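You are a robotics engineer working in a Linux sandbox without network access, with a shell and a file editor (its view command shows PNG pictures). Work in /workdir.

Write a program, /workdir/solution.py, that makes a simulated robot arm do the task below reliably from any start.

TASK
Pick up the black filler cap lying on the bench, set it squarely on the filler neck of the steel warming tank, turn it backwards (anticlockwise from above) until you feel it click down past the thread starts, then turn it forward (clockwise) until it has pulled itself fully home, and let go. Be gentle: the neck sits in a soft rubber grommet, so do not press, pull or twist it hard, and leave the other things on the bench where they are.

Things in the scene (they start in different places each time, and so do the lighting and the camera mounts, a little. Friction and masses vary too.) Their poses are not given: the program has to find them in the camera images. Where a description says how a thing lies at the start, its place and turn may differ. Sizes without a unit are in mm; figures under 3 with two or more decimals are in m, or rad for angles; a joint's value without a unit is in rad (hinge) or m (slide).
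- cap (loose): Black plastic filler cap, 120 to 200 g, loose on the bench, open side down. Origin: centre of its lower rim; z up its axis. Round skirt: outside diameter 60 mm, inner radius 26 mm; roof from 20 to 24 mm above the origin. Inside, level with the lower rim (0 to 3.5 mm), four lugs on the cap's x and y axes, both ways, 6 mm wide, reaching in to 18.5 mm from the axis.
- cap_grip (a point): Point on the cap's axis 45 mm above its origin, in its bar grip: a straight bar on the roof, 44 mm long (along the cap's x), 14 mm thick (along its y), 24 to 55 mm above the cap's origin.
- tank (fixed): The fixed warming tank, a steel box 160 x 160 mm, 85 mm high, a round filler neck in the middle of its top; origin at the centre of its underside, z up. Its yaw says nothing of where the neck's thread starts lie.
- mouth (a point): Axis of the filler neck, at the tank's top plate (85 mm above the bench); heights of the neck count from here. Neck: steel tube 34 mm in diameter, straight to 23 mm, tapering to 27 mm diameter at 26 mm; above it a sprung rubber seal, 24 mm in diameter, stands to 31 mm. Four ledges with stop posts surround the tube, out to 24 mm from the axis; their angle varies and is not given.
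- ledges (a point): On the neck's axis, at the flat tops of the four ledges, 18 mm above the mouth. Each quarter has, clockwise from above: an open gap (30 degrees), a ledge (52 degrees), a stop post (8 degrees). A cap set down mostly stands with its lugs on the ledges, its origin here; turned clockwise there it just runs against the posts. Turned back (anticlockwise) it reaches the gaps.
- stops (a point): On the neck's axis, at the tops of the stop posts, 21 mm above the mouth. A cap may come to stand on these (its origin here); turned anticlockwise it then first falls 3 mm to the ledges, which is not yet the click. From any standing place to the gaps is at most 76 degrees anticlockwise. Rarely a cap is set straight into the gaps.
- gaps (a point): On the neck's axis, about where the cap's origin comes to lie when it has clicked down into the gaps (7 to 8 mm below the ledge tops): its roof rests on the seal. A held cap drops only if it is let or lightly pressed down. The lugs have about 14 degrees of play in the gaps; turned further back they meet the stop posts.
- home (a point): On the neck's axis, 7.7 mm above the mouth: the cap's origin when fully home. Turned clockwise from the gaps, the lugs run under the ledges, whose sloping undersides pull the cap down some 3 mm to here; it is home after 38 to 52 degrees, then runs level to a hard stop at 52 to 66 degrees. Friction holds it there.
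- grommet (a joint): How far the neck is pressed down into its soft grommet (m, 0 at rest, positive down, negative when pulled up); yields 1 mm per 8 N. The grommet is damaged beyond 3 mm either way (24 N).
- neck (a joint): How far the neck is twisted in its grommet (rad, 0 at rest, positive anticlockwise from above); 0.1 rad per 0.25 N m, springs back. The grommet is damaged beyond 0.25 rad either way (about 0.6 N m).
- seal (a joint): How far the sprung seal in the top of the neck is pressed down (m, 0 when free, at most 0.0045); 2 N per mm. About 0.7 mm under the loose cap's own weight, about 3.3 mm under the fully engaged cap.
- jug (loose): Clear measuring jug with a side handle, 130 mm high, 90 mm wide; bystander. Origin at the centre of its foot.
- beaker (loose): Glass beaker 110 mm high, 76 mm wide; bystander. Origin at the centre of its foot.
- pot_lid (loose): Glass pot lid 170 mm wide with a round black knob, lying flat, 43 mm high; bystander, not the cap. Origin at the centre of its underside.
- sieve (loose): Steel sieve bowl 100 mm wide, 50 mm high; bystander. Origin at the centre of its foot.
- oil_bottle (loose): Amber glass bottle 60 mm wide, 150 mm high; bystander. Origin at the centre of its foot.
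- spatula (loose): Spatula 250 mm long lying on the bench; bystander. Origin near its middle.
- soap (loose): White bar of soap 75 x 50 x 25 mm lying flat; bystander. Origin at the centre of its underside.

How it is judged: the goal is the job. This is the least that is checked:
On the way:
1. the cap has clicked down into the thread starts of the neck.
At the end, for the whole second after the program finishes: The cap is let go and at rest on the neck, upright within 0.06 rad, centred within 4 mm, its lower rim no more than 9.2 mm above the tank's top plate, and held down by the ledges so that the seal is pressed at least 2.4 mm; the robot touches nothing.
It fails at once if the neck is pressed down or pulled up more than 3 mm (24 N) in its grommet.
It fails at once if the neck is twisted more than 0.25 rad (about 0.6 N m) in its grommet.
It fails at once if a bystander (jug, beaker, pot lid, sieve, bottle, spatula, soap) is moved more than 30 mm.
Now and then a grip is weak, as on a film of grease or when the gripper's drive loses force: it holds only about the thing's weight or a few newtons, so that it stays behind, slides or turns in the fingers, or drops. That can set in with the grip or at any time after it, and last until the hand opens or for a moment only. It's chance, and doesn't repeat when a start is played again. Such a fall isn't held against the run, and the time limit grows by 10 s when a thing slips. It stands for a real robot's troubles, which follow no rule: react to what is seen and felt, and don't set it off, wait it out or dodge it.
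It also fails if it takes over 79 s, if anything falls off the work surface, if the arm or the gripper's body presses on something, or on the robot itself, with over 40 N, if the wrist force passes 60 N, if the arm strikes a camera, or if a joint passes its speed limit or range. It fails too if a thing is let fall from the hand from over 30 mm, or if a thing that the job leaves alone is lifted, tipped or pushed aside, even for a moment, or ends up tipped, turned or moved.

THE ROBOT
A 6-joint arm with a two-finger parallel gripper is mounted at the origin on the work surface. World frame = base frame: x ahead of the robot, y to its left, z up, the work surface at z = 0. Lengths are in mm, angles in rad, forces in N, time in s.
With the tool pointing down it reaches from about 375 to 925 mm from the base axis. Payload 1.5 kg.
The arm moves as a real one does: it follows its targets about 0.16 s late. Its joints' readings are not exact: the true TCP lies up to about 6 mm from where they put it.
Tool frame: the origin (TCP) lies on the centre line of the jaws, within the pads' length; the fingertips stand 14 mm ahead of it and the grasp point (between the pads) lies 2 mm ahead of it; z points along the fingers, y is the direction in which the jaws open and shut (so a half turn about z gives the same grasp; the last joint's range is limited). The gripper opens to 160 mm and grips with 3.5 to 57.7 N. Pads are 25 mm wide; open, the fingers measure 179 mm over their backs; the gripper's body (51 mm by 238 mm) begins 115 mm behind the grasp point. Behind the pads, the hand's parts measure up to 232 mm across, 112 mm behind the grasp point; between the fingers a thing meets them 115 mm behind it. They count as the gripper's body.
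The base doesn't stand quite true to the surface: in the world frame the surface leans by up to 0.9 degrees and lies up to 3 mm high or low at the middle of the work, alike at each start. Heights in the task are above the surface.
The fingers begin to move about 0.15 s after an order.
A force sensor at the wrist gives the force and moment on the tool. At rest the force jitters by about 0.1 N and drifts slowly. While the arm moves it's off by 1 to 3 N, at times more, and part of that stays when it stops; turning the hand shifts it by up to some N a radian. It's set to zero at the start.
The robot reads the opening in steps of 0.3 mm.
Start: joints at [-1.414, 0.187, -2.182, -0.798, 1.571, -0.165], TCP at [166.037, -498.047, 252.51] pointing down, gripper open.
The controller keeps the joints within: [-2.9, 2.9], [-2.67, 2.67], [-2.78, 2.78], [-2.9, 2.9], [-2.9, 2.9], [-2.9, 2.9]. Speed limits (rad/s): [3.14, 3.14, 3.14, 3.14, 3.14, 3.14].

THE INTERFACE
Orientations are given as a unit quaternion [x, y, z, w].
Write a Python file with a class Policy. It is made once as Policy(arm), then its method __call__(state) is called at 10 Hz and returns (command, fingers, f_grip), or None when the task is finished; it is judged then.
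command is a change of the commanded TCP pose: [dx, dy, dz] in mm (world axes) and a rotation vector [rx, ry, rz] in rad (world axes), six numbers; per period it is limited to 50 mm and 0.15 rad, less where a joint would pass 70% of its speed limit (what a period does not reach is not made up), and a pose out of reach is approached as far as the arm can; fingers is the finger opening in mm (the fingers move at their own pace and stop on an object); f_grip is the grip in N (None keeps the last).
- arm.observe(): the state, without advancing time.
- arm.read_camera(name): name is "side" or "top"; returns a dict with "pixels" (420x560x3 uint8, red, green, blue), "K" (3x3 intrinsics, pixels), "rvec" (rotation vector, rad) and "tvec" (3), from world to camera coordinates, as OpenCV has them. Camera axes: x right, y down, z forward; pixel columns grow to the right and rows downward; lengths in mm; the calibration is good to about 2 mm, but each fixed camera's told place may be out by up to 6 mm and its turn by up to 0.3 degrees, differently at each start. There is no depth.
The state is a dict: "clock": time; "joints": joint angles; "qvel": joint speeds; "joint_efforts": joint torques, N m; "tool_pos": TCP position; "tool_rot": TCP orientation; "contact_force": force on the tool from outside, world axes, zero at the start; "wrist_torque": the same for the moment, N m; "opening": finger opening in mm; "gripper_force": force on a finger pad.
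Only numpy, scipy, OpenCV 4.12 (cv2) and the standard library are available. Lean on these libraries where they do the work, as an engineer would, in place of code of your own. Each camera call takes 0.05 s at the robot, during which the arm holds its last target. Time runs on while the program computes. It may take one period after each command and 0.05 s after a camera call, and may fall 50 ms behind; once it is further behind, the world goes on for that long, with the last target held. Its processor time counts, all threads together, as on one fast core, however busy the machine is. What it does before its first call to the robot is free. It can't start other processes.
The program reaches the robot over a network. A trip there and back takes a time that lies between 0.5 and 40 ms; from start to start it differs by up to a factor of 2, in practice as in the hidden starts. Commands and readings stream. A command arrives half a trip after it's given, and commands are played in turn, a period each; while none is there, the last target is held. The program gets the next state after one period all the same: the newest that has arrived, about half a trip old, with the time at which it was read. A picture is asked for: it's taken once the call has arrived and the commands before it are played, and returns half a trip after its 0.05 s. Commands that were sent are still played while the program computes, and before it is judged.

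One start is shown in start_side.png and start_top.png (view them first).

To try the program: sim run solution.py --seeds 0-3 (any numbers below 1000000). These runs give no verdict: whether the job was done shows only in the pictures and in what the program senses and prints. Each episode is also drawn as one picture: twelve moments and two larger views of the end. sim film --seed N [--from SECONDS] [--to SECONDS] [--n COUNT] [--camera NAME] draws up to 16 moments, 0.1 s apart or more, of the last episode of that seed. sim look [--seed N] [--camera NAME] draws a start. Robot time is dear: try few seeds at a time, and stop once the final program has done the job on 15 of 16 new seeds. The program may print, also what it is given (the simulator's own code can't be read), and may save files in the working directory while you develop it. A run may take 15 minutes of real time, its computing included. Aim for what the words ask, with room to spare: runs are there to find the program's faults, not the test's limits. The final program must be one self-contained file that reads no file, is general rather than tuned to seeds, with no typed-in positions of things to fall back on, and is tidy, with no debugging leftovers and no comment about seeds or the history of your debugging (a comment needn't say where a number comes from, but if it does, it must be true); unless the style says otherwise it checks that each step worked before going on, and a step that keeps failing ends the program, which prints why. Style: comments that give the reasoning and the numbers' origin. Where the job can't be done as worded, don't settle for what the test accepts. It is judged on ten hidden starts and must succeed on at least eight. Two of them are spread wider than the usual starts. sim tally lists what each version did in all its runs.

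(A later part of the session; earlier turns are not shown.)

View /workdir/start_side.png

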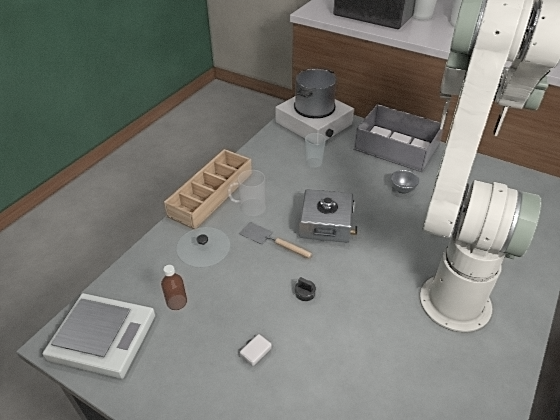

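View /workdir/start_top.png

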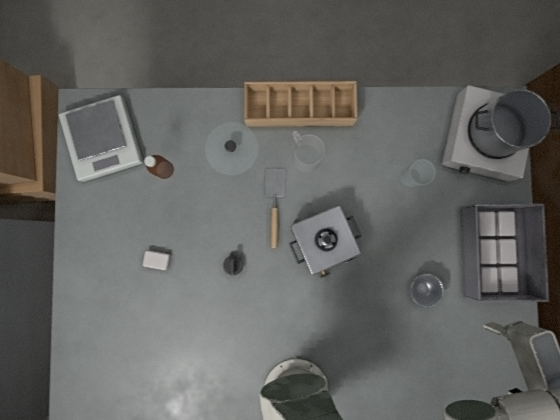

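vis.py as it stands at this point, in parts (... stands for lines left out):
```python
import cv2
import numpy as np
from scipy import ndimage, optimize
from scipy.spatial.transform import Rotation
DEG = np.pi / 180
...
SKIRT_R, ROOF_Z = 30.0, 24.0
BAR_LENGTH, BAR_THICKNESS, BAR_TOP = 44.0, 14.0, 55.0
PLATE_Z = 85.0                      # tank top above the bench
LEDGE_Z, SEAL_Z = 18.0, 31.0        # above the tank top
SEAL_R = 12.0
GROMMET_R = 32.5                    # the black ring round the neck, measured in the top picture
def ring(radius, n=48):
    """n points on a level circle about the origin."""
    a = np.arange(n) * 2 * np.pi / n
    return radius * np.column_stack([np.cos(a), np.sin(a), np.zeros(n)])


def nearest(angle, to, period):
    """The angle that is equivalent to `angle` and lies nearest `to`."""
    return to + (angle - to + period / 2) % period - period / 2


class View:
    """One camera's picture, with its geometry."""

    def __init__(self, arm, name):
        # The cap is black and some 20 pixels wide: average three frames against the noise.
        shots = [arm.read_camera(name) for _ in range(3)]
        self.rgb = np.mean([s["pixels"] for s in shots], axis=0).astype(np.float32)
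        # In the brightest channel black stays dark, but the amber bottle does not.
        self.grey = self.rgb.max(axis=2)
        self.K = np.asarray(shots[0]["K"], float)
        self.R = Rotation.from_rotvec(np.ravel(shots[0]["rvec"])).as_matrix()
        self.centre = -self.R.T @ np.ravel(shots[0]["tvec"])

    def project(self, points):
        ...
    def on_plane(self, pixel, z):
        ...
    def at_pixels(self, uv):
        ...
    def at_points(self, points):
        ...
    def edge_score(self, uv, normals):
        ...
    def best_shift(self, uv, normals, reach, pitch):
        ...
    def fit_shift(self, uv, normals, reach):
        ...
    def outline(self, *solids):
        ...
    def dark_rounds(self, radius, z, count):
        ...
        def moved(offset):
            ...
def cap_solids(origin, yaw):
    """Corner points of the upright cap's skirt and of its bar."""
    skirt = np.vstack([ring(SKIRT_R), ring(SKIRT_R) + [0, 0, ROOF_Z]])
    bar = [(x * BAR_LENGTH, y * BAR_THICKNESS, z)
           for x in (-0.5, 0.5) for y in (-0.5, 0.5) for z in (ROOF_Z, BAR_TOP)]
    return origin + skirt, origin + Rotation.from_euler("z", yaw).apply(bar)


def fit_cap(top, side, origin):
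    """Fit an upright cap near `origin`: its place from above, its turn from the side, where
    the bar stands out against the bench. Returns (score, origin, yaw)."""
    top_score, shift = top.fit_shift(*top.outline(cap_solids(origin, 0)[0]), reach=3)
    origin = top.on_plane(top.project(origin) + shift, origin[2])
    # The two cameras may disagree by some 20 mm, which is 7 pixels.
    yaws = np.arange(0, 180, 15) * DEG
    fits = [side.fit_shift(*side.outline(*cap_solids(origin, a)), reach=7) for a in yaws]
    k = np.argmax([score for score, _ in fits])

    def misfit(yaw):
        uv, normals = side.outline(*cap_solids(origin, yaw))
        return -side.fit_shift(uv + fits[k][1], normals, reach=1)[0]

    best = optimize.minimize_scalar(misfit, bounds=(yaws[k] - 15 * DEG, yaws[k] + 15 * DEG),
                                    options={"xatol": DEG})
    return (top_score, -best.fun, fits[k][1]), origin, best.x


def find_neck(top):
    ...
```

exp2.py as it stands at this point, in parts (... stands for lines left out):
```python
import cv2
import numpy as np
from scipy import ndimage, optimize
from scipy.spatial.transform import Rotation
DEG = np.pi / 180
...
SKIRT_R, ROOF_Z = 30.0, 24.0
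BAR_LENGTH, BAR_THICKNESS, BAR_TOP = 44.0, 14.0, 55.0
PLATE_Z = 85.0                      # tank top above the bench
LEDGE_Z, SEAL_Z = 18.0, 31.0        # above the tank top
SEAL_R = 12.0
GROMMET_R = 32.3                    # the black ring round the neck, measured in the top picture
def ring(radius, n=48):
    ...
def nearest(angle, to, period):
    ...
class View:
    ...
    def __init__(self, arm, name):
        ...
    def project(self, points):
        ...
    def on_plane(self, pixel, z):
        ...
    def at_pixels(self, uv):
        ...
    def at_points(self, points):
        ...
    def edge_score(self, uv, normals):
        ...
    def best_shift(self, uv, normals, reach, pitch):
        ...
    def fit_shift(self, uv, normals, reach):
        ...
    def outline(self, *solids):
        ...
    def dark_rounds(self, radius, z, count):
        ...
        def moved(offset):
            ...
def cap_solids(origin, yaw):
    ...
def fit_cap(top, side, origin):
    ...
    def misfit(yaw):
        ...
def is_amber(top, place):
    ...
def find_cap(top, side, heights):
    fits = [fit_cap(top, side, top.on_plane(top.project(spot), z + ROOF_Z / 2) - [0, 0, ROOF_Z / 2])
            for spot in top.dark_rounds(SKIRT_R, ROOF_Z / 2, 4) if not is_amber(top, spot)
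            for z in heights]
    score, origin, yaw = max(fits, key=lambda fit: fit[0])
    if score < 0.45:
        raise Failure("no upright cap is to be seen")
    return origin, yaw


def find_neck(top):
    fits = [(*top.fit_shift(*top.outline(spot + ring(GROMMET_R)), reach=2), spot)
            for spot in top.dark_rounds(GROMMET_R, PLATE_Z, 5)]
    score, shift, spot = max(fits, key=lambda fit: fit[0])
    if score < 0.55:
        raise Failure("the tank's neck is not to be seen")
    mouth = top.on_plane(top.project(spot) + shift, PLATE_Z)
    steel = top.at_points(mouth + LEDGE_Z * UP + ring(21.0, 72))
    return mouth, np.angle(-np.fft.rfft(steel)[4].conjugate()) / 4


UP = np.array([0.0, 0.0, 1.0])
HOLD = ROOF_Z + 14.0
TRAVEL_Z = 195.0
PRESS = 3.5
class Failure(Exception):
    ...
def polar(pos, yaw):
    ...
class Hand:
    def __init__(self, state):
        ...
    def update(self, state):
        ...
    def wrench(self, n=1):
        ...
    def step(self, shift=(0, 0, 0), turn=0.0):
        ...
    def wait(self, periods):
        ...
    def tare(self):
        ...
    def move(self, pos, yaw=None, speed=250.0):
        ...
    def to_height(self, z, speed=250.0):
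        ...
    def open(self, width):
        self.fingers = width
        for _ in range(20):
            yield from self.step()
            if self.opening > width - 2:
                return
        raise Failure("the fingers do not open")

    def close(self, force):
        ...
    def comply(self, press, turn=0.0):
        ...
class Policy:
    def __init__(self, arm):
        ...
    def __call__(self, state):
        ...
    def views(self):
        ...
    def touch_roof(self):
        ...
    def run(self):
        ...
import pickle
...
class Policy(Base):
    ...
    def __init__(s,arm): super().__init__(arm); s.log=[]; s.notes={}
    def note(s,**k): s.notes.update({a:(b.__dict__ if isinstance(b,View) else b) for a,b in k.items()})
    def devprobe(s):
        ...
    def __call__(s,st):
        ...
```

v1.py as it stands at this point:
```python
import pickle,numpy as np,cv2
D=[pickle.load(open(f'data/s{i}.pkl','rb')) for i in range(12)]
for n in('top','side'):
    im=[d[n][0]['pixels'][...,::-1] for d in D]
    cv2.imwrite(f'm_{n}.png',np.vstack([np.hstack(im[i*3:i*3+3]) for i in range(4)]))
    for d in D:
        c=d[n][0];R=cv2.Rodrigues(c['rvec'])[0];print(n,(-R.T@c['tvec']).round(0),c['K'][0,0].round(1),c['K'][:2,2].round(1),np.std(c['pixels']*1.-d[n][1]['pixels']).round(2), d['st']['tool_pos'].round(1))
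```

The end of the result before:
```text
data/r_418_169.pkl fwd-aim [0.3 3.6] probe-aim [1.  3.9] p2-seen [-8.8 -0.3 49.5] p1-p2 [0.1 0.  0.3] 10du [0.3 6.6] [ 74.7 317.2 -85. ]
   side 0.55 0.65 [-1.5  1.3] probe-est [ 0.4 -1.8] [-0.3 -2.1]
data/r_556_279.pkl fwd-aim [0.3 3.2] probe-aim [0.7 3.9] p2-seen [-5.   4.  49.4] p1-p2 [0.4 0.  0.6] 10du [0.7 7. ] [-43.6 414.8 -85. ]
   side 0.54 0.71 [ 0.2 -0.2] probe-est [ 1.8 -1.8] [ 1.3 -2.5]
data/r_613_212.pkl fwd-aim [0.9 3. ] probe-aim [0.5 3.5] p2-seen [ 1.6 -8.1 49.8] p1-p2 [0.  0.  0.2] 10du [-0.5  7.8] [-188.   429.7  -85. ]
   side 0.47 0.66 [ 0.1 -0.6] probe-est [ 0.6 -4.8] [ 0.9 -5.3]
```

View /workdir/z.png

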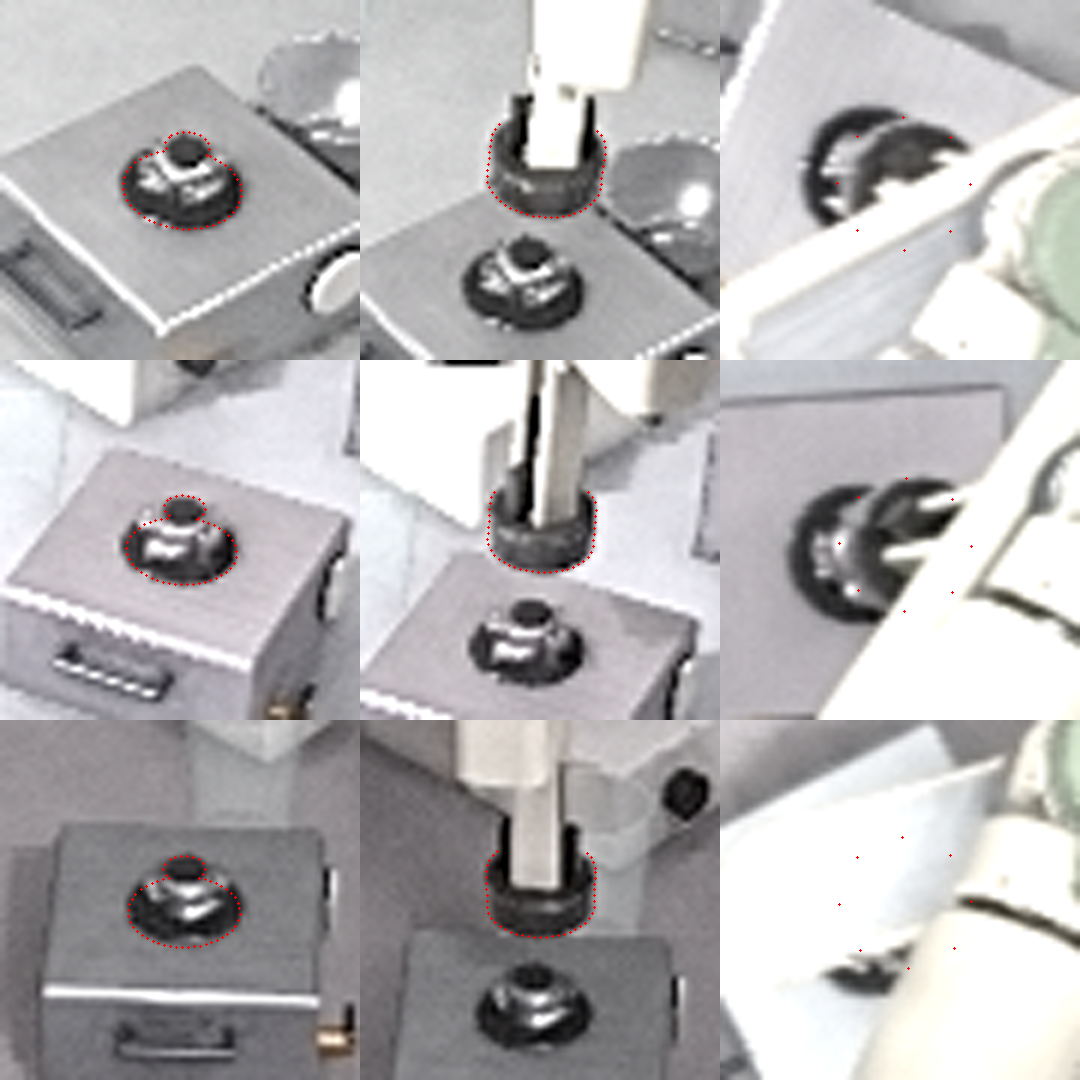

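```bash
cd /workdir; cat > solution.py <<'E'
"""Fit the filler cap on the neck of the warming tank.

The taper of the neck catches the cap's lugs only within 5 mm (18.5 - 27 / 2), while camera and
arm together may be out by three times that. So the program

1. finds the cap, the neck and the neck's gaps in the pictures;
2. centres the cap under the hand, by closing on the ends and then the sides of its bar, and looks
   at it again: the cap now marks, in the camera's terms, a place known in the arm's;
3. grips the bar with the fingertips at the roof, which gives the cap's height in the hand;
4. lowers it on the ledges, turns it back until it drops and forward to the stop, all the while
   pressing lightly and giving way sideways.

Units are mm, rad, N and N m. Steps are generators that yield one command per 0.1 s period.
"""
import cv2
import numpy as np
from scipy import ndimage, optimize
from scipy.spatial.transform import Rotation

DEG = np.pi / 180
UP = np.array([0.0, 0.0, 1.0])
LEVEL = np.array([1.0, 1.0, 0.0])

# Sizes from the task's description.
SKIRT_R, ROOF_Z = 30.0, 24.0
BAR_LENGTH, BAR_THICKNESS, BAR_TOP = 44.0, 14.0, 55.0
PLATE_Z = 85.0                      # tank top above the bench
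LEDGE_Z, POST_Z = 18.0, 21.0        # above the tank top
TCP_OVER_RIM = ROOF_Z + 14.0        # with the fingertips on the cap's roof

# Measured in trials.
GROMMET_R = 32.3        # the black ring round the neck, in the top pictures
REACH_ERROR = 5.0       # the hand is this much further out than it reads, by where caps seated
SENSOR_LEVER = 0.275    # m from wrist sensor to lugs: moment over force in a sideways push

TRAVEL_Z = 195.0        # TCP height at which a held cap clears the tallest bystander (150)
CENTRING_GRIP = 10.0    # ample to slide a cap of 2 N over the bench
HOLDING_GRIP = 35.0     # across 25 mm pads this bears 0.9 N m, far more than is used
LOOSE = 30.0            # opening that frees the bar, with the fingertips still over the roof
PRESS = 3.5             # well above the sensor's drift, a seventh of the grommet's 24 N
POST_TORQUE = 0.10      # sliding on the ledges took up to 0.04 in trials
STOP_TORQUE = 0.20      # twice the friction met under the ledges, a third of the grommet's limit
CLICK_DROP = 6.0        # the click is 7 to 8 mm; the fall from a stop post is only 3
HOME_DROP = 9.2         # home is 10.3 below the ledges; the rest allows for give in the grip
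TRIES = 4               # for each step


class Failure(Exception):
    """The job cannot be finished."""


class Setback(Exception):
    """A step did not work, but may on another try."""


class CapLost(Setback):
    """The cap is not between the fingers."""


def ring(radius, n=48):
    """n points on a level circle about the origin."""
    a = np.arange(n) * 2 * np.pi / n
    return radius * np.column_stack([np.cos(a), np.sin(a), np.zeros(n)])


def nearest(angle, to, period):
    """The angle that is equivalent to `angle` and lies nearest `to`."""
    return to + (angle - to + period / 2) % period - period / 2


# ---------------------------------------------------------------------------------- seeing

E
python3 - <<'E'
s=open('vis.py').read()
open('solution.py','a').write(s[s.index("class View"):s.index("def fit_cap")])
E
cat >> solution.py <<'E'
def fit_cap(top, side, origin):
    """Fit an upright cap near `origin`: its place from above, its turn from the side, where
    the bar stands out against the bench. Returns (score, origin, yaw)."""
    top_score, shift = top.fit_shift(*top.outline(cap_solids(origin, 0)[0]), reach=3)
    origin = top.on_plane(top.project(origin) + shift, origin[2])
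    # The two cameras may disagree by some 20 mm, which is 7 pixels.
    yaws = np.arange(0, 180, 15) * DEG
    fits = [side.fit_shift(*side.outline(*cap_solids(origin, a)), reach=7) for a in yaws]
    k = np.argmax([score for score, _ in fits])

    def misfit(yaw):
        uv, normals = side.outline(*cap_solids(origin, yaw))
        return -side.fit_shift(uv + fits[k][1], normals, reach=1)[0]

    best = optimize.minimize_scalar(misfit, bounds=(yaws[k] - 15 * DEG, yaws[k] + 15 * DEG),
                                    options={"xatol": DEG})
    # Many things are round from above, so the side view counts double.
    return (top_score - 2 * best.fun) / 3, origin, best.x


def is_black(top, spot):
    """Tells the cap from the bottle, which is red, and the bare neck, which has bright steel."""
    patch = cv2.getRectSubPix(top.rgb, (13, 13), tuple(top.project(spot)))
    red, _, blue = patch.mean(axis=(0, 1))
    around = np.median(top.at_points(spot + ring(1.5 * SKIRT_R)))
    return red < 1.25 * blue and np.percentile(patch, 90) < 0.85 * around


def find_cap(top, side, mouth):
    """The cap's origin and its bar's direction. One that fell may also stand on the tank."""
    # Heights it can stand at, each with the distances from the neck's axis at which it can.
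    stands = ((0.0, 90, np.inf), (PLATE_Z, 45, 115), (PLATE_Z + LEDGE_Z, 0, 45))
    fits = []
    for spot in top.dark_rounds(SKIRT_R, ROOF_Z / 2, 6):
        for z, near, far in stands:
            origin = top.on_plane(top.project(spot), z + ROOF_Z / 2) - ROOF_Z / 2 * UP
            if near <= np.linalg.norm((origin - mouth)[:2]) < far and is_black(top, spot):
                fits.append(fit_cap(top, side, origin))
    # In trials the cap scored over 0.5, other black things under 0.4.
    score, origin, yaw = max(fits, key=lambda fit: fit[0], default=(0, None, None))
    if score < 0.42:
        raise Failure("no upright cap is to be seen")
    return origin, yaw


def find_neck(top):
    """The neck's mouth, and the direction of the middle of one of its gaps."""
    fits = [(*top.fit_shift(*top.outline(spot + ring(GROMMET_R)), reach=2), spot)
            for spot in top.dark_rounds(GROMMET_R, PLATE_Z, 6)]
    # In trials black rubber on steel scored about 0.7, everything else under 0.45.
    score, shift, spot = max(fits, key=lambda fit: fit[0])
    if score < 0.52:
        raise Failure("the tank's neck is not to be seen")
    mouth = top.on_plane(top.project(spot) + shift, PLATE_Z)
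    # Midway across the ledges (17 to 24 mm out) the brightness rises and falls four times a
    # turn; the troughs of that harmonic are the gaps.
    brightness = top.at_points(mouth + LEDGE_Z * UP + ring(21.0, 72))
    return mouth, np.angle(-np.fft.rfft(brightness)[4].conjugate()) / 4


# ------------------------------------------------------------------------ moving and feeling

def polar(pos, yaw):
    return np.array([np.hypot(pos[0], pos[1]), np.arctan2(pos[1], pos[0]), pos[2], yaw])


class Hand:
    """The gripper, which points down throughout, and its wrist sensor."""

    def __init__(self, state):
        # The sensor's offset follows the hand's yaw as a + b cos + c sin, by several N a radian.
        # A sample is those three terms, then the six readings.
        self.offset = np.zeros((3, 6))
        self.samples = []
        self.update(state)
        self.target, self.target_yaw = self.pos.copy(), self.yaw
        self.fingers, self.grip = self.opening, CENTRING_GRIP
        self.give = np.zeros(3)
        self.turning = 0.0          # sign of the last turn made on the neck

    def update(self, state):
        self.pos = np.array(state["tool_pos"], float)
        x, y, _ = Rotation.from_quat(state["tool_rot"]).apply([1, 0, 0])
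        self.yaw = np.arctan2(y, x)
        self.opening, self.pad_force = state["opening"], state["gripper_force"]
        self.samples.append(np.r_[1, x, y, state["contact_force"], state["wrist_torque"]])

    def wrench(self, periods=1):
        """Force and moment from outside, averaged over the last periods."""
        mean = np.mean(self.samples[-periods:], axis=0)
        return mean[3:] - mean[:3] @ self.offset

    def side_force(self, periods=1):
        """Level force on the cap. Taken from the moment, it has a fifth of the force's noise."""
        w = self.wrench(periods)
        return np.array([-w[4], w[3], 0.0]) / SENSOR_LEVER

    def check_cap(self):
        if self.opening < BAR_THICKNESS / 2:
            raise CapLost("the cap is not in the fingers")

    def grip_is_firm(self):
        """Pads flat on the bar (1 mm more is a twist of 2 degrees) and the drive pressing."""
        return abs(self.opening - BAR_THICKNESS) < 1.0 and self.pad_force > HOLDING_GRIP / 2

    def check_grip(self):
        self.check_cap()
        if not self.grip_is_firm():
            raise Setback(f"the grip is poor ({self.pad_force:.0f} N at {self.opening:.1f} mm)")

    def step(self, shift=(0.0, 0.0, 0.0), turn=0.0):
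        self.target = self.target + shift
        self.target_yaw += turn
        yield np.r_[shift, 0, 0, turn], self.fingers, self.grip

    def wait(self, periods):
        for _ in range(periods):
            yield from self.step()

    def settle(self):
        """Commands are changes, and the arm sags at the start: learn at rest where it aims."""
        yield from self.wait(5)
        self.target, self.target_yaw = self.pos.copy(), self.yaw

    def tare(self):
        """Zero the sensor, at rest and out of contact."""
        yield from self.wait(8)
        self.offset[0] += self.wrench(5)

    def learn_offset(self, yaw):
        """Turn to `yaw` in free air, and fit the sensor's offset over that range."""
        first = len(self.samples)
        yield from self.move(self.target, yaw)
        samples = np.array(self.samples[first:])
        self.offset = np.linalg.lstsq(samples[:, :3], samples[:, 3:], rcond=None)[0]
        # Turning about the vertical leaves the vertical force alone; a fit would only add noise.
        self.offset[:, 2] = samples[:, 5].mean(), 0, 0

    def move(self, pos, yaw=None, speed=250.0):
        """Ease to a pose along an arc about the base, which stays within reach. The peak is
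        pi / 2 times the mean speed, and so within the 50 mm and 0.15 rad a period."""
        a = polar(self.target, self.target_yaw)
        b = polar(pos, self.target_yaw if yaw is None else yaw)
        length = np.linalg.norm((b - a)[:3] * [1, max(a[0], b[0]), 1])
        # The root keeps the acceleration under 1 m/s^2.
        n = int(np.ceil(10 * max(length / speed, abs(b[3] - a[3]) / 0.9, np.sqrt(length / 200))))
        load = self.wrench()[2]
        for k in range(1, n + 1):
            r, azimuth, z, turn = a + (b - a) * (1 - np.cos(np.pi * k / n)) / 2
            yield from self.step([r * np.cos(azimuth), r * np.sin(azimuth), z] - self.target,
                                 turn - self.target_yaw)
            # Motion alone puts the sensor off by a few N.
            if b[2] < a[2] - 1 and self.wrench()[2] > load + 10:
                raise Setback("the hand came down on something")

    def to_height(self, z, speed=250.0):
        yield from self.move(self.target * LEVEL + z * UP, speed=speed)

    def travel(self, pos, yaw):
        """Go up, and then over everything to above `pos`."""
        yield from self.to_height(max(TRAVEL_Z, self.target[2]))
        yield from self.move(pos * LEVEL + TRAVEL_Z * UP, yaw)

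    def open(self, width):
        self.fingers = width
        for _ in range(30):
            yield from self.step()
            if self.opening > width - 2:
                return
        raise Failure("the fingers do not open")

    def close(self, force):
        """Shut the fingers until they stand still."""
        self.fingers, self.grip = 0.0, force
        yield from self.wait(3)
        for _ in range(30):
            before = self.opening
            yield from self.step()
            if before - self.opening < 0.2:
                return

    def take_bar(self, reach):
        """With the fingers loose round the bar, feel down for the roof and grip there: the cap
        then cannot be pushed up in the hand. Returns the TCP's height at the touch."""
        yield from self.tare()
        lowest = self.target[2] - reach
        while self.wrench()[2] < 1.5:
            if self.target[2] < lowest:
                raise CapLost("the cap's roof was not felt")
            yield from self.step(-0.45 * UP)    # slow enough to stop within about 10 N
        roof = self.pos[2]
        yield from self.to_height(roof + 0.8)
        yield from self.wait(3)
        yield from self.close(HOLDING_GRIP)
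        self.check_cap()
        return roof

    def comply(self, turn=0.0, press=PRESS, sink=0.2):
        """One period of pressing down and giving way sideways; out of contact, sink faster.
        Contacts are some 4 N/mm stiff and the loop is three periods late, so each period
        takes out a third of the error. The springy part, `give`, damps the sideways loop."""
        load, side = self.wrench()[2], self.side_force()
        shift = np.clip(0.08 * (side + (load - press) * UP), -0.8, 0.8)
        if load < 1.0:
            shift -= sink * UP
        give = 0.1 * side
        shift, self.give = shift + give - self.give, give
        self.turning = np.sign(turn) or self.turning
        yield from self.step(shift, turn)
        self.check_cap()

    def unwind(self):
        """Take back the 5 degrees by which a turn against a stop has twisted the grommet."""
        back = -self.turning * DEG
        for _ in range(5):
            yield from self.comply(back, press=2.0, sink=0.0)
        self.turning = 0.0
        yield from self.wait(2)

    def regrip(self):
        """Let the cap stand on the neck, where it settles square, and take it afresh."""
        yield from self.unwind()
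        yield from self.open(LOOSE)
        yield from self.to_height(self.pos[2] + 3)
        yield from self.take_bar(reach=45)      # the bar's height, the click and some to spare


# --------------------------------------------------------------------------------- the job

class Policy:
    def __init__(self, arm):
        self.arm = arm
        self.hand = None
        self.mouth = None           # as the top camera sees it
        self.gap_yaw = None         # the hand's yaw with the lugs over the gaps, as seen
        self.camera_error = None    # level shift from the top camera's places to true ones
        self.bench_z = None         # TCP height with the held cap on the bench
        self.ledge_z = None         # TCP height with the held cap on the ledges
        self.click_yaw = None       # the hand's yaw at the click
        self.job = self.run()

    def __call__(self, state):
        if self.hand is None:
            self.hand = Hand(state)
        self.hand.update(state)
        try:
            return next(self.job, None)
        except Failure as why:
            print(f"Giving up: {why}.")
            return None

    def run(self):
        hand = self.hand
        out_of_view = hand.pos, hand.yaw
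        top, side = self.look()
        self.mouth, gap = find_neck(top)
        # Of equivalent yaws, those about zero keep the last joint well within its range.
        self.gap_yaw = nearest(gap, 0.0, np.pi / 2)
        for _ in range(TRIES):
            try:
                yield from self.pick(*find_cap(top, side, self.mouth))
                yield from self.set_on_neck()
                yield from self.persist(self.turn_back)
                yield from self.persist(self.turn_home)
            except Setback as why:
                print(f"Looking for the cap again: {why}.")
                yield from hand.open(max(LOOSE, hand.opening + 10))
                yield from hand.travel(*out_of_view)
                if self.click_yaw is not None:
                    raise Failure("the cap may be under the ledges, so it cannot be lifted again")
                top, side = self.look()
            else:
                yield from hand.unwind()
                yield from hand.open(LOOSE)
                yield from hand.to_height(TRAVEL_Z)
                yield from hand.wait(3)
                return
        raise Failure(f"the cap was not brought to the neck in {TRIES} tries")

    def look(self):
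        return View(self.arm, "top"), View(self.arm, "side")

    def to_arm(self, seen):
        """Where to send the arm to get to a place seen by the top camera."""
        outward = seen * LEVEL / np.linalg.norm(seen[:2])
        return seen + self.camera_error - REACH_ERROR * outward

    def persist(self, step):
        """Run a step on the neck, with a fresh grip whenever it does not work."""
        for left in reversed(range(TRIES)):
            try:
                return (yield from step())
            except CapLost:
                raise
            except Setback as why:
                if not left:
                    raise Failure(f"{why}, at the last of {TRIES} tries")
                print(f"Gripping again: {why}.")
                yield from self.hand.regrip()

    def centre_cap(self, cap, bar):
        """Slide the cap under the hand's axis. Returns that place, in the arm's terms."""
        hand = self.hand
        # 20 mm clear of either end of the bar, for the errors of camera and arm.
        hand.fingers = BAR_LENGTH + 40
        lengthwise = nearest(bar + np.pi / 2, 0.0, np.pi)
        yield from hand.travel(cap, lengthwise)
        yield from hand.to_height(BAR_TOP + 30)
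        yield from hand.settle()
        # Fingertips 12 mm over the roof: bench and arm may be out by 9 in height.
        yield from hand.move(cap + (TCP_OVER_RIM + 12) * UP, speed=40)
        for yaw, width, clear in ((lengthwise, BAR_LENGTH, 76.0), (bar, BAR_THICKNESS, LOOSE)):
            yield from hand.move(hand.target, yaw)
            yield from hand.close(CENTRING_GRIP)
            # Caught askew by its ends, the bar measures at most its diagonal, 2.2 mm more.
            if abs(hand.opening - width) > 2.5:
                raise Setback(f"the bar measures {hand.opening:.0f} mm instead of {width:.0f}")
            place = hand.pos
            yield from hand.open(clear)
        return place

    def calibrate(self, cap, bar):
        """Tie the top camera to the arm, and learn the sensor. Returns the cap as now seen."""
        hand = self.hand
        place = yield from self.centre_cap(cap, bar)
        # Swung this far to the right, the arm hides the cap from neither camera.
        aside = Rotation.from_euler("z", -0.7).apply(place)
        yield from hand.travel(aside, self.gap_yaw + 15 * DEG)
        seen, _ = find_cap(*self.look(), self.mouth)
        if np.linalg.norm(seen - cap) > 25:
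            raise Setback("the cap is not where the fingers left it")
        self.camera_error = np.zeros(3)
        self.camera_error = (place - self.to_arm(seen)) * LEVEL
        # The yaws to be used on the neck: from just behind the gaps to just past the stop.
        yield from hand.learn_offset(self.gap_yaw - 75 * DEG)
        return seen

    def pick(self, cap, bar):
        hand = self.hand
        bar = nearest(bar, 0.0, np.pi)
        if self.camera_error is None:
            cap = yield from self.calibrate(cap, bar)
        hand.fingers = LOOSE
        yield from hand.travel(self.to_arm(cap), bar)
        yield from hand.to_height(cap[2] + BAR_TOP + 25)
        yield from hand.to_height(cap[2] + TCP_OVER_RIM + 9, speed=40)
        roof = yield from hand.take_bar(reach=25)
        # Only the first touch is sure to be of a cap that lies flat on the bench.
        if self.bench_z is None:
            self.bench_z = roof
        if not hand.grip_is_firm():
            print("Gripping again: the grip is poor from the outset.")
            yield from hand.open(LOOSE)
            yield from hand.close(HOLDING_GRIP)
        hand.check_grip()
        yield from hand.to_height(TRAVEL_Z)
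        yield from hand.wait(2)
        hand.check_cap()

    def set_on_neck(self):
        """Stand the cap on the middle of the ledges, 32 degrees clockwise of the gaps."""
        hand = self.hand
        plate_z = self.bench_z + PLATE_Z
        yield from hand.travel(self.to_arm(self.mouth), self.gap_yaw - 32 * DEG)
        hand.check_cap()
        # Here even a cap that has slid to the top of its bar is still clear of the posts.
        yield from hand.to_height(plate_z + POST_Z + BAR_TOP - ROOF_Z)
        yield from hand.tare()
        for _ in range(TRIES):
            yield from self.lower(plate_z)
            rim = hand.pos[2] - plate_z
            if not hand.grip_is_firm():
                print("Gripping again: the grip has weakened.")
                yield from hand.regrip()
            elif rim < POST_Z + 1:              # the taper ends 2 mm above the posts
                self.ledge_z = hand.pos[2]
                print(f"The cap stands on the neck, {rim:.1f} mm above the tank.")
                return
            else:
                yield from self.mend_seating()
        raise Failure("the cap does not go down on the neck")

    def lower(self, plate_z):
        """Sink until the cap bears the press and rests, with no push from the side. The taper
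        takes 2 or 3 s to slide down; 5 s of contact without rest means something else is up."""
        hand = self.hand
        trail, in_contact = [], 0
        while in_contact < 50:
            rim = hand.pos[2] - plate_z
            if rim < 5:
                raise Failure("the neck is not where it was seen")
            # 8 mm/s until the rim is level with the seal, 5 mm/s from there.
            yield from hand.comply(sink=0.5 if rim > 30 else 0.2)
            trail.append(hand.pos)
            in_contact += hand.wrench()[2] > 1.0
            if (len(trail) > 8 and np.linalg.norm(trail[-8] - trail[-1]) < 0.5
                    and hand.wrench(8)[2] > PRESS - 1 and np.linalg.norm(hand.side_force(8)) < 0.7):
                return

    def mend_seating(self):
        """The hand stopped too high. Either the cap is round the neck but has slid down in the
        fingers, or a lug is perched on top of the neck."""
        hand = self.hand
        # The moment that the level force does not account for comes from the press bearing
        # off-centre, and points to where it bears.
        bearing = hand.side_force(8) - hand.wrench(8)[:3] * LEVEL
        stood = hand.pos
        yield from hand.move(stood + 2.5 * UP)
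        # A cap round the tube has 1.5 mm of play. Try it across the bar, where it cannot slide.
        across = np.array([-np.sin(hand.yaw), np.cos(hand.yaw), 0.0])
        if (yield from self.is_blocked(across)) and (yield from self.is_blocked(-across)):
            print("Gripping again: the cap has slid in the fingers.")
            yield from hand.move(stood)
            yield from hand.regrip()
        else:
            print("The cap stands on top of the neck; moving over.")
            yield from hand.move(stood + 7 * UP)
            # To perch it must be 5 mm out or more, so 6 mm brings it back over the taper.
            yield from hand.move(hand.target + 6 * bearing / np.linalg.norm(bearing))
            yield from hand.wait(2)

    def is_blocked(self, direction):
        """Whether the cap meets something within 5 mm that way. Comes back afterwards."""
        hand = self.hand
        start, blocked = hand.target, False
        while not blocked and (hand.target - start) @ direction < 5:
            yield from hand.step(0.4 * direction)
            blocked = hand.side_force() @ direction < -1.5
        yield from hand.move(start)
        return blocked

    def turn_back(self):
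        """Turn anticlockwise under a light press until the cap has dropped on to the seal."""
        hand = self.hand
        at_posts = 0
        for _ in range(150):
            hand.check_grip()
            w, drop = hand.wrench(2), self.ledge_z - hand.pos[2]
            if drop > CLICK_DROP and hand.wrench(3)[2] > PRESS - 1:
                self.click_yaw = hand.yaw
                print(f"It clicked down by {drop:.1f} mm.")
                return
            if at_posts:
                # Only in the gaps can the lugs meet the posts. If the hand does not follow
                # within 3 s, the cap went down without it.
                at_posts += 1
                if at_posts > 30:
                    raise Setback("the lugs met the posts, but no drop was felt")
            elif w[5] < -POST_TORQUE:
                at_posts = 1
                yield from hand.unwind()
            # 13 degrees a second, and only while the ledges bear the press: the arm's lag then
            # carries the lugs some 4 degrees into the gaps' 14.
            on_ledges = w[2] > PRESS / 2 and drop < CLICK_DROP and not at_posts
            yield from hand.comply(1.3 * DEG if on_ledges else 0.0)
            if hand.yaw > self.gap_yaw + 60 * DEG:      # a full quarter from where it was set
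                raise Failure("no click came in a quarter turn")
        raise Setback("the cap does not drop")

    def turn_home(self):
        """Turn clockwise to the hard stop, following the cap as the ledges pull it down."""
        hand = self.hand
        while hand.wrench(2)[5] < STOP_TORQUE:
            hand.check_grip()
            # The stop comes at 52 to 66 degrees: meet it at half speed, 7 degrees a second,
            # so that the lag adds under 0.1 N m.
            ordered = self.click_yaw - hand.target_yaw
            if ordered > 80 * DEG:
                raise Failure("the cap turns on without meeting the stop")
            yield from hand.comply(-(1.5 if ordered < 48 * DEG else 0.7) * DEG)
        turned, drop = self.click_yaw - hand.yaw, self.ledge_z - hand.pos[2]
        report = f"{turned / DEG:.0f} degrees from the click, {drop:.1f} mm below the ledges"
        if turned < 50 * DEG or drop < HOME_DROP:
            raise Setback(f"the cap stopped short, {report}")
        print(f"It is home against the stop, {report}.")
E
cat > devtail.py <<'E'

import pickle
Base=Policy
_fit=fit_cap
SC=[]
def fit_cap(*a):
    r=_fit(*a); SC.append(round(float(r[0]),2)); return r
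class Policy(Base):
    def __init__(s,arm): super().__init__(arm); s.log=[]; s.pics=[]; s.mark={}
    def look(s):
        v=super().look(); s.pics.append([x.__dict__ for x in v]); SC.append('|'); return v
    def __call__(s,st):
        c=super().__call__(st); h=s.hand; w=h.wrench()
        g=s.job; names=[]
        while g is not None: names.append(g.__name__); g=g.gi_yieldfrom
        tag=[n for n in names if n not in('step','comply','move','wait','to_height')][-1]
        s.names=names
        s.log.append((tag,dict(st,contact_force=w[:3],wrist_torque=w[3:]),h.target.copy(),h.target_yaw))
        if c is None or len(s.log)%50==0:
            n='/workdir/data/d_%d_%d.pkl'%tuple(abs(s.mouth[:2])); pickle.dump((s.log,s.pics if c is None else []),open(n,'wb'))
        if c is None:
            print(n,*SC)
            T=[l[1] for l in s.log if l[0]=='turn_home']; N=[l[1] for l in s.log if l[0] in('lower','turn_back','turn_home','unwind','is_blocked')]
            if len(T)>20:
                F=np.array([q['contact_force'] for q in N]);M=np.array([q['wrist_torque'][2] for q in N])
                print('aim err',(np.mean([q['tool_pos'] for q in T],0)-Base.to_arm(s,s.mouth))[:2].round(1),'Fz %.1f %.1f Fxy %.1f Mz %.2f %.2f fric %.2f click@%.0f bench %.1f'%(F[:,2].min(),F[:,2].max(),np.hypot(F[:,0],F[:,1]).max(),M.min(),M.max(),max(q['wrist_torque'][2] for q in T[:-12]),(s.click_yaw-s.gap_yaw)/DEG,s.bench_z))
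        return c
E
cat solution.py devtail.py > dev.py
cat > v4.py <<'E'
import pickle
from dev import *
class A:
    def __init__(s,d): s.d=d;s.i=0
    def read_camera(s,n): s.i+=1;return s.d[n][s.i%3]
for i in range(12):
    a=A(pickle.load(open(f'data/s{i}.pkl','rb')));top,side=View(a,'top'),View(a,'side');SC.clear()
    m,g=find_neck(top);c=find_cap(top,side,m)[0];o=[]
    for spot in top.dark_rounds(30,12,3):
        p=cv2.getRectSubPix(top.rgb,(13,13),tuple(top.project(spot)));o.append('%.2f/%.2f'%(p[...,0].mean()/p[...,2].mean(),np.percentile(p,90)/np.median(top.at_points(spot+ring(45)))))
    print(i,c.round(0),SC,o)
E
python3 v4.py && sim run dev.py --seeds 4-9
```

```text
0 [421. 333.   0.] [0.63, 0.25, 0.14] ['1.01/0.67', '0.97/0.76', '0.95/1.10']
1 [426. 217.   0.] [0.63, 0.32] ['1.02/0.63', '1.46/0.73', '0.95/1.05']
2 [493. 147.   0.] [0.64, 0.31] ['1.02/0.57', '1.31/0.60', '2.09/0.84']
3 [513. 135.   0.] [0.65, 0.31, 0.49, 0.37] ['1.01/0.48', '0.98/0.77', '1.14/0.68']
4 [610.  93.   0.] [0.6, 0.31, 0.47, 0.26] ['1.02/0.55', '1.32/0.78', '0.94/0.92']
5 [458. 197.   0.] [0.65, 0.46, 0.21, 0.13] ['1.00/0.58', '1.15/0.71', '0.96/0.89']
6 [468. 211.   0.] [0.64, 0.32] ['1.00/0.57', '0.96/0.75', '1.29/0.77']
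7 [556. 191.   0.] [0.66, 0.33, 0.34, 0.32, 0.48, 0.3] ['1.00/0.56', '0.99/0.83', '0.93/0.64']
8 [450. 135.   0.] [0.6, 0.29, 0.27, 0.5] ['1.01/0.68', '1.33/0.81', '0.94/0.88']
9 [483. 133.   0.] [0.61] ['1.03/0.58', '1.41/0.66', '0.99/0.92']
10 [472. 288.   0.] [0.51, 0.43, 0.27] ['0.99/0.60', '0.97/1.06', '1.20/0.69']
11 [441. 129.   0.] [0.6, 0.28, 0.23] ['1.03/0.56', '0.93/0.66', '0.94/0.90']
seed 4: ran (46.24 s, 0.42 s of it while the program computed)
  peaks (forces smoothed over 0.04 s; joint_speed as a share of its limit): {'wrist_N': 5.27, 'joint_speed': 0.58}
  printed:
    The cap stands on the neck, 17.2 mm above the tank.
    It clicked down by 8.3 mm.
    It is home against the stop, 64 degrees from the click, 10.4 mm below the ledges.
    /workdir/data/d_600_113.pkl | 0.6 0.31 0.47 0.26 | 0.63 0.19 0.26 0.3
    aim err [ 0.2 -0.2] Fz -0.2 6.8 Fxy 3.4 Mz -0.02 0.24 fric 0.07 click@-1 bench 33.6
seed 5: ran (44.93 s, 0.42 s of it while the program computed)
  peaks (forces smoothed over 0.04 s; joint_speed as a share of its limit): {'wrist_N': 5.82, 'joint_speed': 0.58}
  printed:
    The cap stands on the neck, 17.8 mm above the tank.
    It clicked down by 8.3 mm.
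    It is home against the stop, 62 degrees from the click, 10.3 mm below the ledges.
    /workdir/data/d_547_52.pkl | 0.65 0.46 0.21 0.13 | 0.64 0.46 0.13 0.17
    aim err [-0.1  0.2] Fz -0.4 5.4 Fxy 2.7 Mz -0.03 0.22 fric 0.10 click@-2 bench 33.0
seed 6: ran (47.18 s, 0.38 s of it while the program computed)
  peaks (forces smoothed over 0.04 s; joint_speed as a share of its limit): {'wrist_N': 5.32, 'joint_speed': 0.43}
  printed:
    The cap stands on the neck, 17.5 mm above the tank.
    It clicked down by 8.4 mm.
    It is home against the stop, 64 degrees from the click, 9.9 mm below the ledges.
    /workdir/data/d_433_167.pkl | 0.64 0.32 | 0.63 0.29 0.27
    aim err [ 0.3 -0.1] Fz -0.6 6.3 Fxy 2.6 Mz -0.03 0.25 fric 0.07 click@1 bench 33.0
seed 7: ran (46.89 s, 0.38 s of it while the program computed)
  peaks (forces smoothed over 0.04 s; joint_speed as a share of its limit): {'wrist_N': 5.02, 'joint_speed': 0.58}
  printed:
    The cap stands on the neck, 17.6 mm above the tank.
    It clicked down by 8.4 mm.
    It is home against the stop, 65 degrees from the click, 10.2 mm below the ledges.
    /workdir/data/d_530_129.pkl | 0.66 0.33 0.34 0.32 0.48 0.3 | 0.66 0.35 0.34 0.47 0.29
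    aim err [-0.6 -1.1] Fz -0.3 5.6 Fxy 2.7 Mz -0.06 0.23 fric 0.08 click@1 bench 33.2
seed 8: ran (45.88 s, 0.38 s of it while the program computed)
  peaks (forces smoothed over 0.04 s; joint_speed as a share of its limit): {'wrist_N': 8.08, 'joint_speed': 0.51}
  printed:
    The cap stands on the neck, 17.7 mm above the tank.
    It clicked down by 8.2 mm.
    It is home against the stop, 64 degrees from the click, 10.3 mm below the ledges.
    /workdir/data/d_533_131.pkl | 0.6 0.29 0.27 0.5 | 0.64 0.51 0.25 0.23 0.29 0.25
    aim err [-0.2  1.1] Fz -0.2 6.3 Fxy 3.2 Mz -0.03 0.25 fric 0.07 click@2 bench 33.3
seed 9: ran (45.46 s, 0.14 s of it while the program computed)
  peaks (forces smoothed over 0.04 s; joint_speed as a share of its limit): {'wrist_N': 6.08, 'joint_speed': 0.43}
  printed:
    The cap stands on the neck, 17.9 mm above the tank.
    It clicked down by 8.4 mm.
    It is home against the stop, 63 degrees from the click, 10.0 mm below the ledges.
    /workdir/data/d_657_175.pkl | 0.61 | 0.63 0.23 0.14
    aim err [0.6 0.1] Fz -0.4 7.4 Fxy 3.3 Mz -0.05 0.24 fric 0.09 click@-3 bench 33.3
seed 4 drawn, picture: /workdir/pics/film_23_4.png
seed 5 drawn, picture: /workdir/pics/film_23_5.png
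seed 6 drawn, picture: /workdir/pics/film_23_6.png
seed 7 drawn, picture: /workdir/pics/film_23_7.png
seed 8 drawn, picture: /workdir/pics/film_23_8.png
seed 9 drawn, picture: /workdir/pics/film_23_9.png
6 run
```

```bash
cd /workdir; cat > v5.py <<'E'
import pickle
from solution import *
class A:
    def __init__(s,d): s.d=d;s.i=0
    def read_camera(s,n): s.i+=1;return s.d[n][s.i%3]
for i in range(12):
    a=A(pickle.load(open(f'data/s{i}.pkl','rb')));top,side=View(a,'top'),View(a,'side')
    for spot in top.dark_rounds(30,12,6):
        sc,o,y=fit_cap(top,side,spot*LEVEL)
        if sc<.38: continue
        uv,n=side.outline(*cap_solids(o,y));s2,sh=side.fit_shift(uv,n,7);c=(uv+sh).mean(0)
        p=cv2.getRectSubPix(side.rgb,(11,11),tuple(c));q=cv2.getRectSubPix(top.rgb,(13,13),tuple(top.project(spot)))
        print(i,o.round(0),'%.2f side %.2f'%(sc,s2),'col side %.2f top %.2f'%(np.median((p[...,0]+5)/(p[...,2]+5)),np.median((q[...,0]+5)/(q[...,2]+5))),'dark %.2f'%(np.percentile(p,80)/np.median(side.at_pixels(uv+sh+3*n))), 'worst %.2f'%min(side.edge_score(a+sh,b) for a,b in zip(np.array_split(uv,8),np.array_split(n,8))))
E
python3 v5.py
```

```text
0 [421. 333.   0.] 0.63 side 0.68 col side 1.04 top 1.01 dark 0.40 worst 0.59
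1 [426. 217.   0.] 0.63 side 0.69 col side 1.02 top 1.02 dark 0.42 worst 0.60
1 [638. 414.   0.] 0.45 side 0.44 col side 1.38 top 1.40 dark 0.67 worst -0.03
1 [ 624. -228.    0.] 0.41 side 0.31 col side 0.98 top 0.98 dark 1.02 worst 0.06
2 [493. 147.   0.] 0.64 side 0.68 col side 1.01 top 1.01 dark 0.42 worst 0.61
2 [668. 397.   0.] 0.52 side 0.50 col side 1.27 top 1.26 dark 0.61 worst -0.17
3 [513. 135.   0.] 0.65 side 0.69 col side 1.01 top 1.01 dark 0.34 worst 0.62
3 [697. 401.  -0.] 0.49 side 0.46 col side 1.11 top 1.12 dark 0.67 worst -0.12
4 [610.  93.   0.] 0.60 side 0.62 col side 1.02 top 1.02 dark 0.53 worst 0.51
4 [697. 395.   0.] 0.41 side 0.40 col side 1.17 top 1.29 dark 0.74 worst 0.13
4 [ 610. -122.    0.] 0.42 side 0.33 col side 0.99 top 0.98 dark 0.98 worst 0.06
5 [458. 197.   0.] 0.65 side 0.70 col side 1.01 top 1.00 dark 0.36 worst 0.61
5 [723. 394.   0.] 0.46 side 0.44 col side 1.15 top 1.13 dark 0.73 worst -0.01
6 [468. 211.   0.] 0.64 side 0.69 col side 1.04 top 1.00 dark 0.37 worst 0.54
6 [657. 415.   0.] 0.45 side 0.47 col side 1.28 top 1.26 dark 0.66 worst 0.02
7 [556. 191.   0.] 0.66 side 0.71 col side 1.00 top 1.00 dark 0.42 worst 0.55
7 [699. 407.   0.] 0.48 side 0.47 col side 1.12 top 1.15 dark 0.68 worst -0.03
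8 [450. 135.   0.] 0.60 side 0.62 col side 1.01 top 1.01 dark 0.53 worst 0.50
8 [693. 386.   0.] 0.39 side 0.40 col side 1.15 top 1.30 dark 0.76 worst -0.07
9 [483. 133.   0.] 0.61 side 0.64 col side 1.04 top 1.03 dark 0.47 worst 0.59
9 [720. 404.   0.] 0.45 side 0.43 col side 1.26 top 1.33 dark 0.72 worst -0.07
9 [ 670. -189.    0.] 0.40 side 0.32 col side 1.00 top 0.99 dark 1.06 worst 0.03
10 [472. 288.   0.] 0.51 side 0.51 col side 0.99 top 0.99 dark 0.67 worst 0.47
10 [675. 410.   0.] 0.43 side 0.41 col side 1.15 top 1.17 dark 0.71 worst -0.15
11 [441. 129.   0.] 0.60 side 0.59 col side 1.04 top 1.02 dark 0.48 worst 0.52
11 [682. 383.   0.] 0.39 side 0.39 col side 1.26 top 1.58 dark 0.75 worst 0.05
```

```bash
cd /workdir; python3 - <<'E'
s=open('solution.py').read()
a=s.index("    def misfit(yaw):");b=s.index("def find_cap")
s=s[:a]+'''    def placed(yaw):
        uv, normals = side.outline(*cap_solids(origin, yaw))
        uv = uv + fits[k][1]
        return uv + side.fit_shift(uv, normals, reach=1)[1], normals

    yaw = optimize.minimize_scalar(lambda a: -side.edge_score(*placed(a)), options={"xatol": DEG},
                                   bounds=(yaws[k] - 15 * DEG, yaws[k] + 15 * DEG)).x
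    # The bottle and the bare neck match a good part of the outline, but only the cap matches
    # all of it: score by the three worst eighths.
    eighths = zip(*(np.array_split(part, 8) for part in placed(yaw)))
    return np.mean(sorted(side.edge_score(*e) for e in eighths)[:3]), origin, yaw


'''+s[b:]
s=s.replace("top_score, shift = top.fit_shift","_, shift = top.fit_shift").replace(" and is_black(top, spot):",":")
s=s.replace("the cap scored over 0.5, other black things under 0.4","the cap scored about 0.5 or more, other things about 0.2 at most").replace("score < 0.42","score < 0.3")
s=s.replace('''        self.rgb = np.mean([s["pixels"] for s in shots], axis=0).astype(np.float32)
''','').replace("self.grey = self.rgb.max(axis=2)",'self.grey = np.mean([s["pixels"] for s in shots], axis=0, dtype=np.float32).max(axis=2)')
open('solution.py','w').write(s)
E
cat solution.py devtail.py > dev.py; sed -i '/for spot/,+1d' v4.py; python3 v4.py
cat > inject.py <<'E'

Dev=Policy
class Policy(Dev):
    done=0
    def to_arm(s,p):
        r=super().to_arm(p)
        return r+np.array(ARG) if MODE=='aim' and p is s.mouth else r
    def pick(s,cap,bar):
        if MODE=='slid' and not s.done:
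            s.done=1;h=s.hand;orig=h.take_bar
            def tb(reach):
                r=yield from orig(reach); del h.take_bar
                yield from h.open(20); yield from h.to_height(r+ARG); yield from h.close(35); return r
            h.take_bar=tb
        yield from super().pick(cap,bar)
    def __call__(s,st):
        c=super().__call__(st);h=s.hand
        if c is None: return c
        if not s.done:
            if MODE=='carry' and 'set_on_neck' in s.names and np.linalg.norm((h.pos-s.mouth)[:2])<ARG: s.done=1
            if MODE=='lower' and 'lower' in s.names and h.pos[2]-118<ARG: s.done=1
        if MODE in('carry','lower') and 0<s.done<5:
            s.done+=1; return c[0],16,c[2]
        if MODE=='weak':
            if not s.done and 'turn_home' in s.names and s.click_yaw-h.yaw>ARG*DEG: s.done=1
            if s.done==1:
                if c[1]>0: s.done=2
                return c[0],c[1],3.5
        return c
E
t(){ (cat dev.py; echo "MODE,ARG='$1',$2"; cat inject.py) > inj.py; echo "== $1 $2"; sim run inj.py --seeds $3; }
t aim "[6,-7,0]" 10; t slid 12 11; t carry 260 0; t lower 45 2; t weak 30 3
```

```text
0 [421. 333.   0.] [0.62, -0.08, 0.0, 0.04, 0.07, -0.0, 0.04] []
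1 [426. 217.   0.] [0.63, 0.09, 0.14, 0.16, 0.16, 0.15] []
2 [493. 147.   0.] [0.63, 0.04, 0.08, 0.04, 0.05, 0.01] []
3 [513. 135.   0.] [0.63, 0.09, 0.07, 0.17, 0.27, 0.27] []
4 [610.  93.   0.] [0.55, 0.19, 0.05, 0.01, 0.04, 0.04] []
5 [458. 197.   0.] [0.64, 0.16, 0.03, 0.04, 0.01, -0.05, 0.05, -0.01] []
6 [468. 211.   0.] [0.63, 0.21, 0.1, 0.07, 0.12, 0.04] []
7 [556. 191.   0.] [0.62, 0.22, 0.17, 0.02, 0.13, 0.19] []
8 [450. 135.   0.] [0.55, 0.02, 0.09, 0.01, -0.07, -0.0, 0.13] []
9 [483. 133.   0.] [0.61, 0.14, 0.17, -0.02, 0.01, 0.0] []
10 [472. 288.   0.] [0.47, 0.02, 0.1, 0.07, 0.01, 0.13] []
11 [441. 129.   0.] [0.54, 0.03, 0.08, 0.14, 0.06, 0.08] []
== aim [6,-7,0]
seed 10: ran (63.53 s, 0.51 s of it while the program computed)
  peaks (forces smoothed over 0.04 s; joint_speed as a share of its limit): {'wrist_N': 5.71, 'joint_speed': 0.43}
  printed:
    The cap stands on top of the neck; moving over.
    The cap stands on top of the neck; moving over.
    The cap stands on top of the neck; moving over.
    The cap stands on the neck, 21.5 mm above the tank.
    It clicked down by 11.1 mm.
    It is home against the stop, 64 degrees from the click, 13.6 mm below the ledges.
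    /workdir/data/d_531_160.pkl | 0.47 0.02 0.1 0.07 0.01 0.13 | 0.47 -0.06 0.03 -0.07 0.13 0.13
    aim err [ 5.  -2.3] Fz -1.1 5.7 Fxy 3.3 Mz -0.04 0.22 fric 0.09 click@2 bench 32.5
seed 10 drawn, picture: /workdir/pics/film_24_10.png
1 run
== slid 12
seed 11: ran (61.63 s, 0.81 s of it while the program computed)
  peaks (forces smoothed over 0.04 s; joint_speed as a share of its limit): {'wrist_N': 6.61, 'joint_speed': 0.48}
  printed:
    Looking for the cap again: the cap is not in the fingers.
    The cap stands on the neck, 17.6 mm above the tank.
    It clicked down by 8.3 mm.
    It is home against the stop, 63 degrees from the click, 10.1 mm below the ledges.
    /workdir/data/d_496_150.pkl | 0.54 0.03 0.08 0.14 0.06 0.08 | 0.56 0.01 0.07 0.04 0.08 0.02 | 0.55 0.15 0.06 0.06 0.01 -0.03
    aim err [-0.6  0.7] Fz -0.4 6.6 Fxy 3.4 Mz -0.02 0.25 fric 0.07 click@-1 bench 33.3
seed 11 drawn, picture: /workdir/pics/film_25_11.png
1 run
== carry 260
seed 0: ran (51.96 s, 1.03 s of it while the program computed)
  peaks (forces smoothed over 0.04 s; joint_speed as a share of its limit): {'wrist_N': 37.79, 'joint_speed': 0.43}
  printed:
    Looking for the cap again: the cap is not in the fingers.
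    Looking for the cap again: the hand came down on something.
    Looking for the cap again: the hand came down on something.
    Giving up: no upright cap is to be seen.
    /workdir/data/d_504_128.pkl | 0.62 -0.08 0.0 0.04 0.07 -0.0 0.04 | 0.63 0.06 -0.0 0.0 -0.07 0.0 0.05 | 0.31 -0.09 0.0 0.06 0.15 0.01 0.03 | 0.3 -0.06 0.0 0.06 0.13 0.04 0.03 | 0.29 -0.08 0.0 0.16 0.08 0.0 0.04
seed 0 drawn, picture: /workdir/pics/film_26_0.png
1 run
== lower 45
seed 2: ran (54.43 s, 0.41 s of it while the program computed)
  peaks (forces smoothed over 0.04 s; joint_speed as a share of its limit): {'wrist_N': 6.43, 'joint_speed': 0.43}
  printed:
    The cap stands on top of the neck; moving over.
    The cap stands on top of the neck; moving over.
    The cap stands on top of the neck; moving over.
    Gripping again: the cap has slid in the fingers.
    Giving up: the cap does not go down on the neck.
    /workdir/data/d_418_169.pkl | 0.63 0.04 0.08 0.04 0.05 0.01 | 0.58 0.59 0.08 0.0 0.06 0.02
seed 2 drawn, picture: /workdir/pics/film_27_2.png
1 run
== weak 30
seed 3: ran (51.33 s, 0.41 s of it while the program computed)
  peaks (forces smoothed over 0.04 s; joint_speed as a share of its limit): {'wrist_N': 6.59, 'joint_speed': 0.43}
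  printed:
    The cap stands on the neck, 17.5 mm above the tank.
    It clicked down by 8.0 mm.
    Gripping again: the grip is poor (3 N at 14.0 mm).
    It is home against the stop, 63 degrees from the click, 10.5 mm below the ledges.
    /workdir/data/d_556_279.pkl | 0.63 0.09 0.07 0.17 0.27 0.27 | 0.62 0.16 0.18 0.08 0.06 0.06
    aim err [0.1 0.6] Fz -0.9 7.5 Fxy 3.1 Mz -0.04 0.25 fric 0.05 click@4 bench 33.3
seed 3 drawn, picture: /workdir/pics/film_28_3.png
1 run
```

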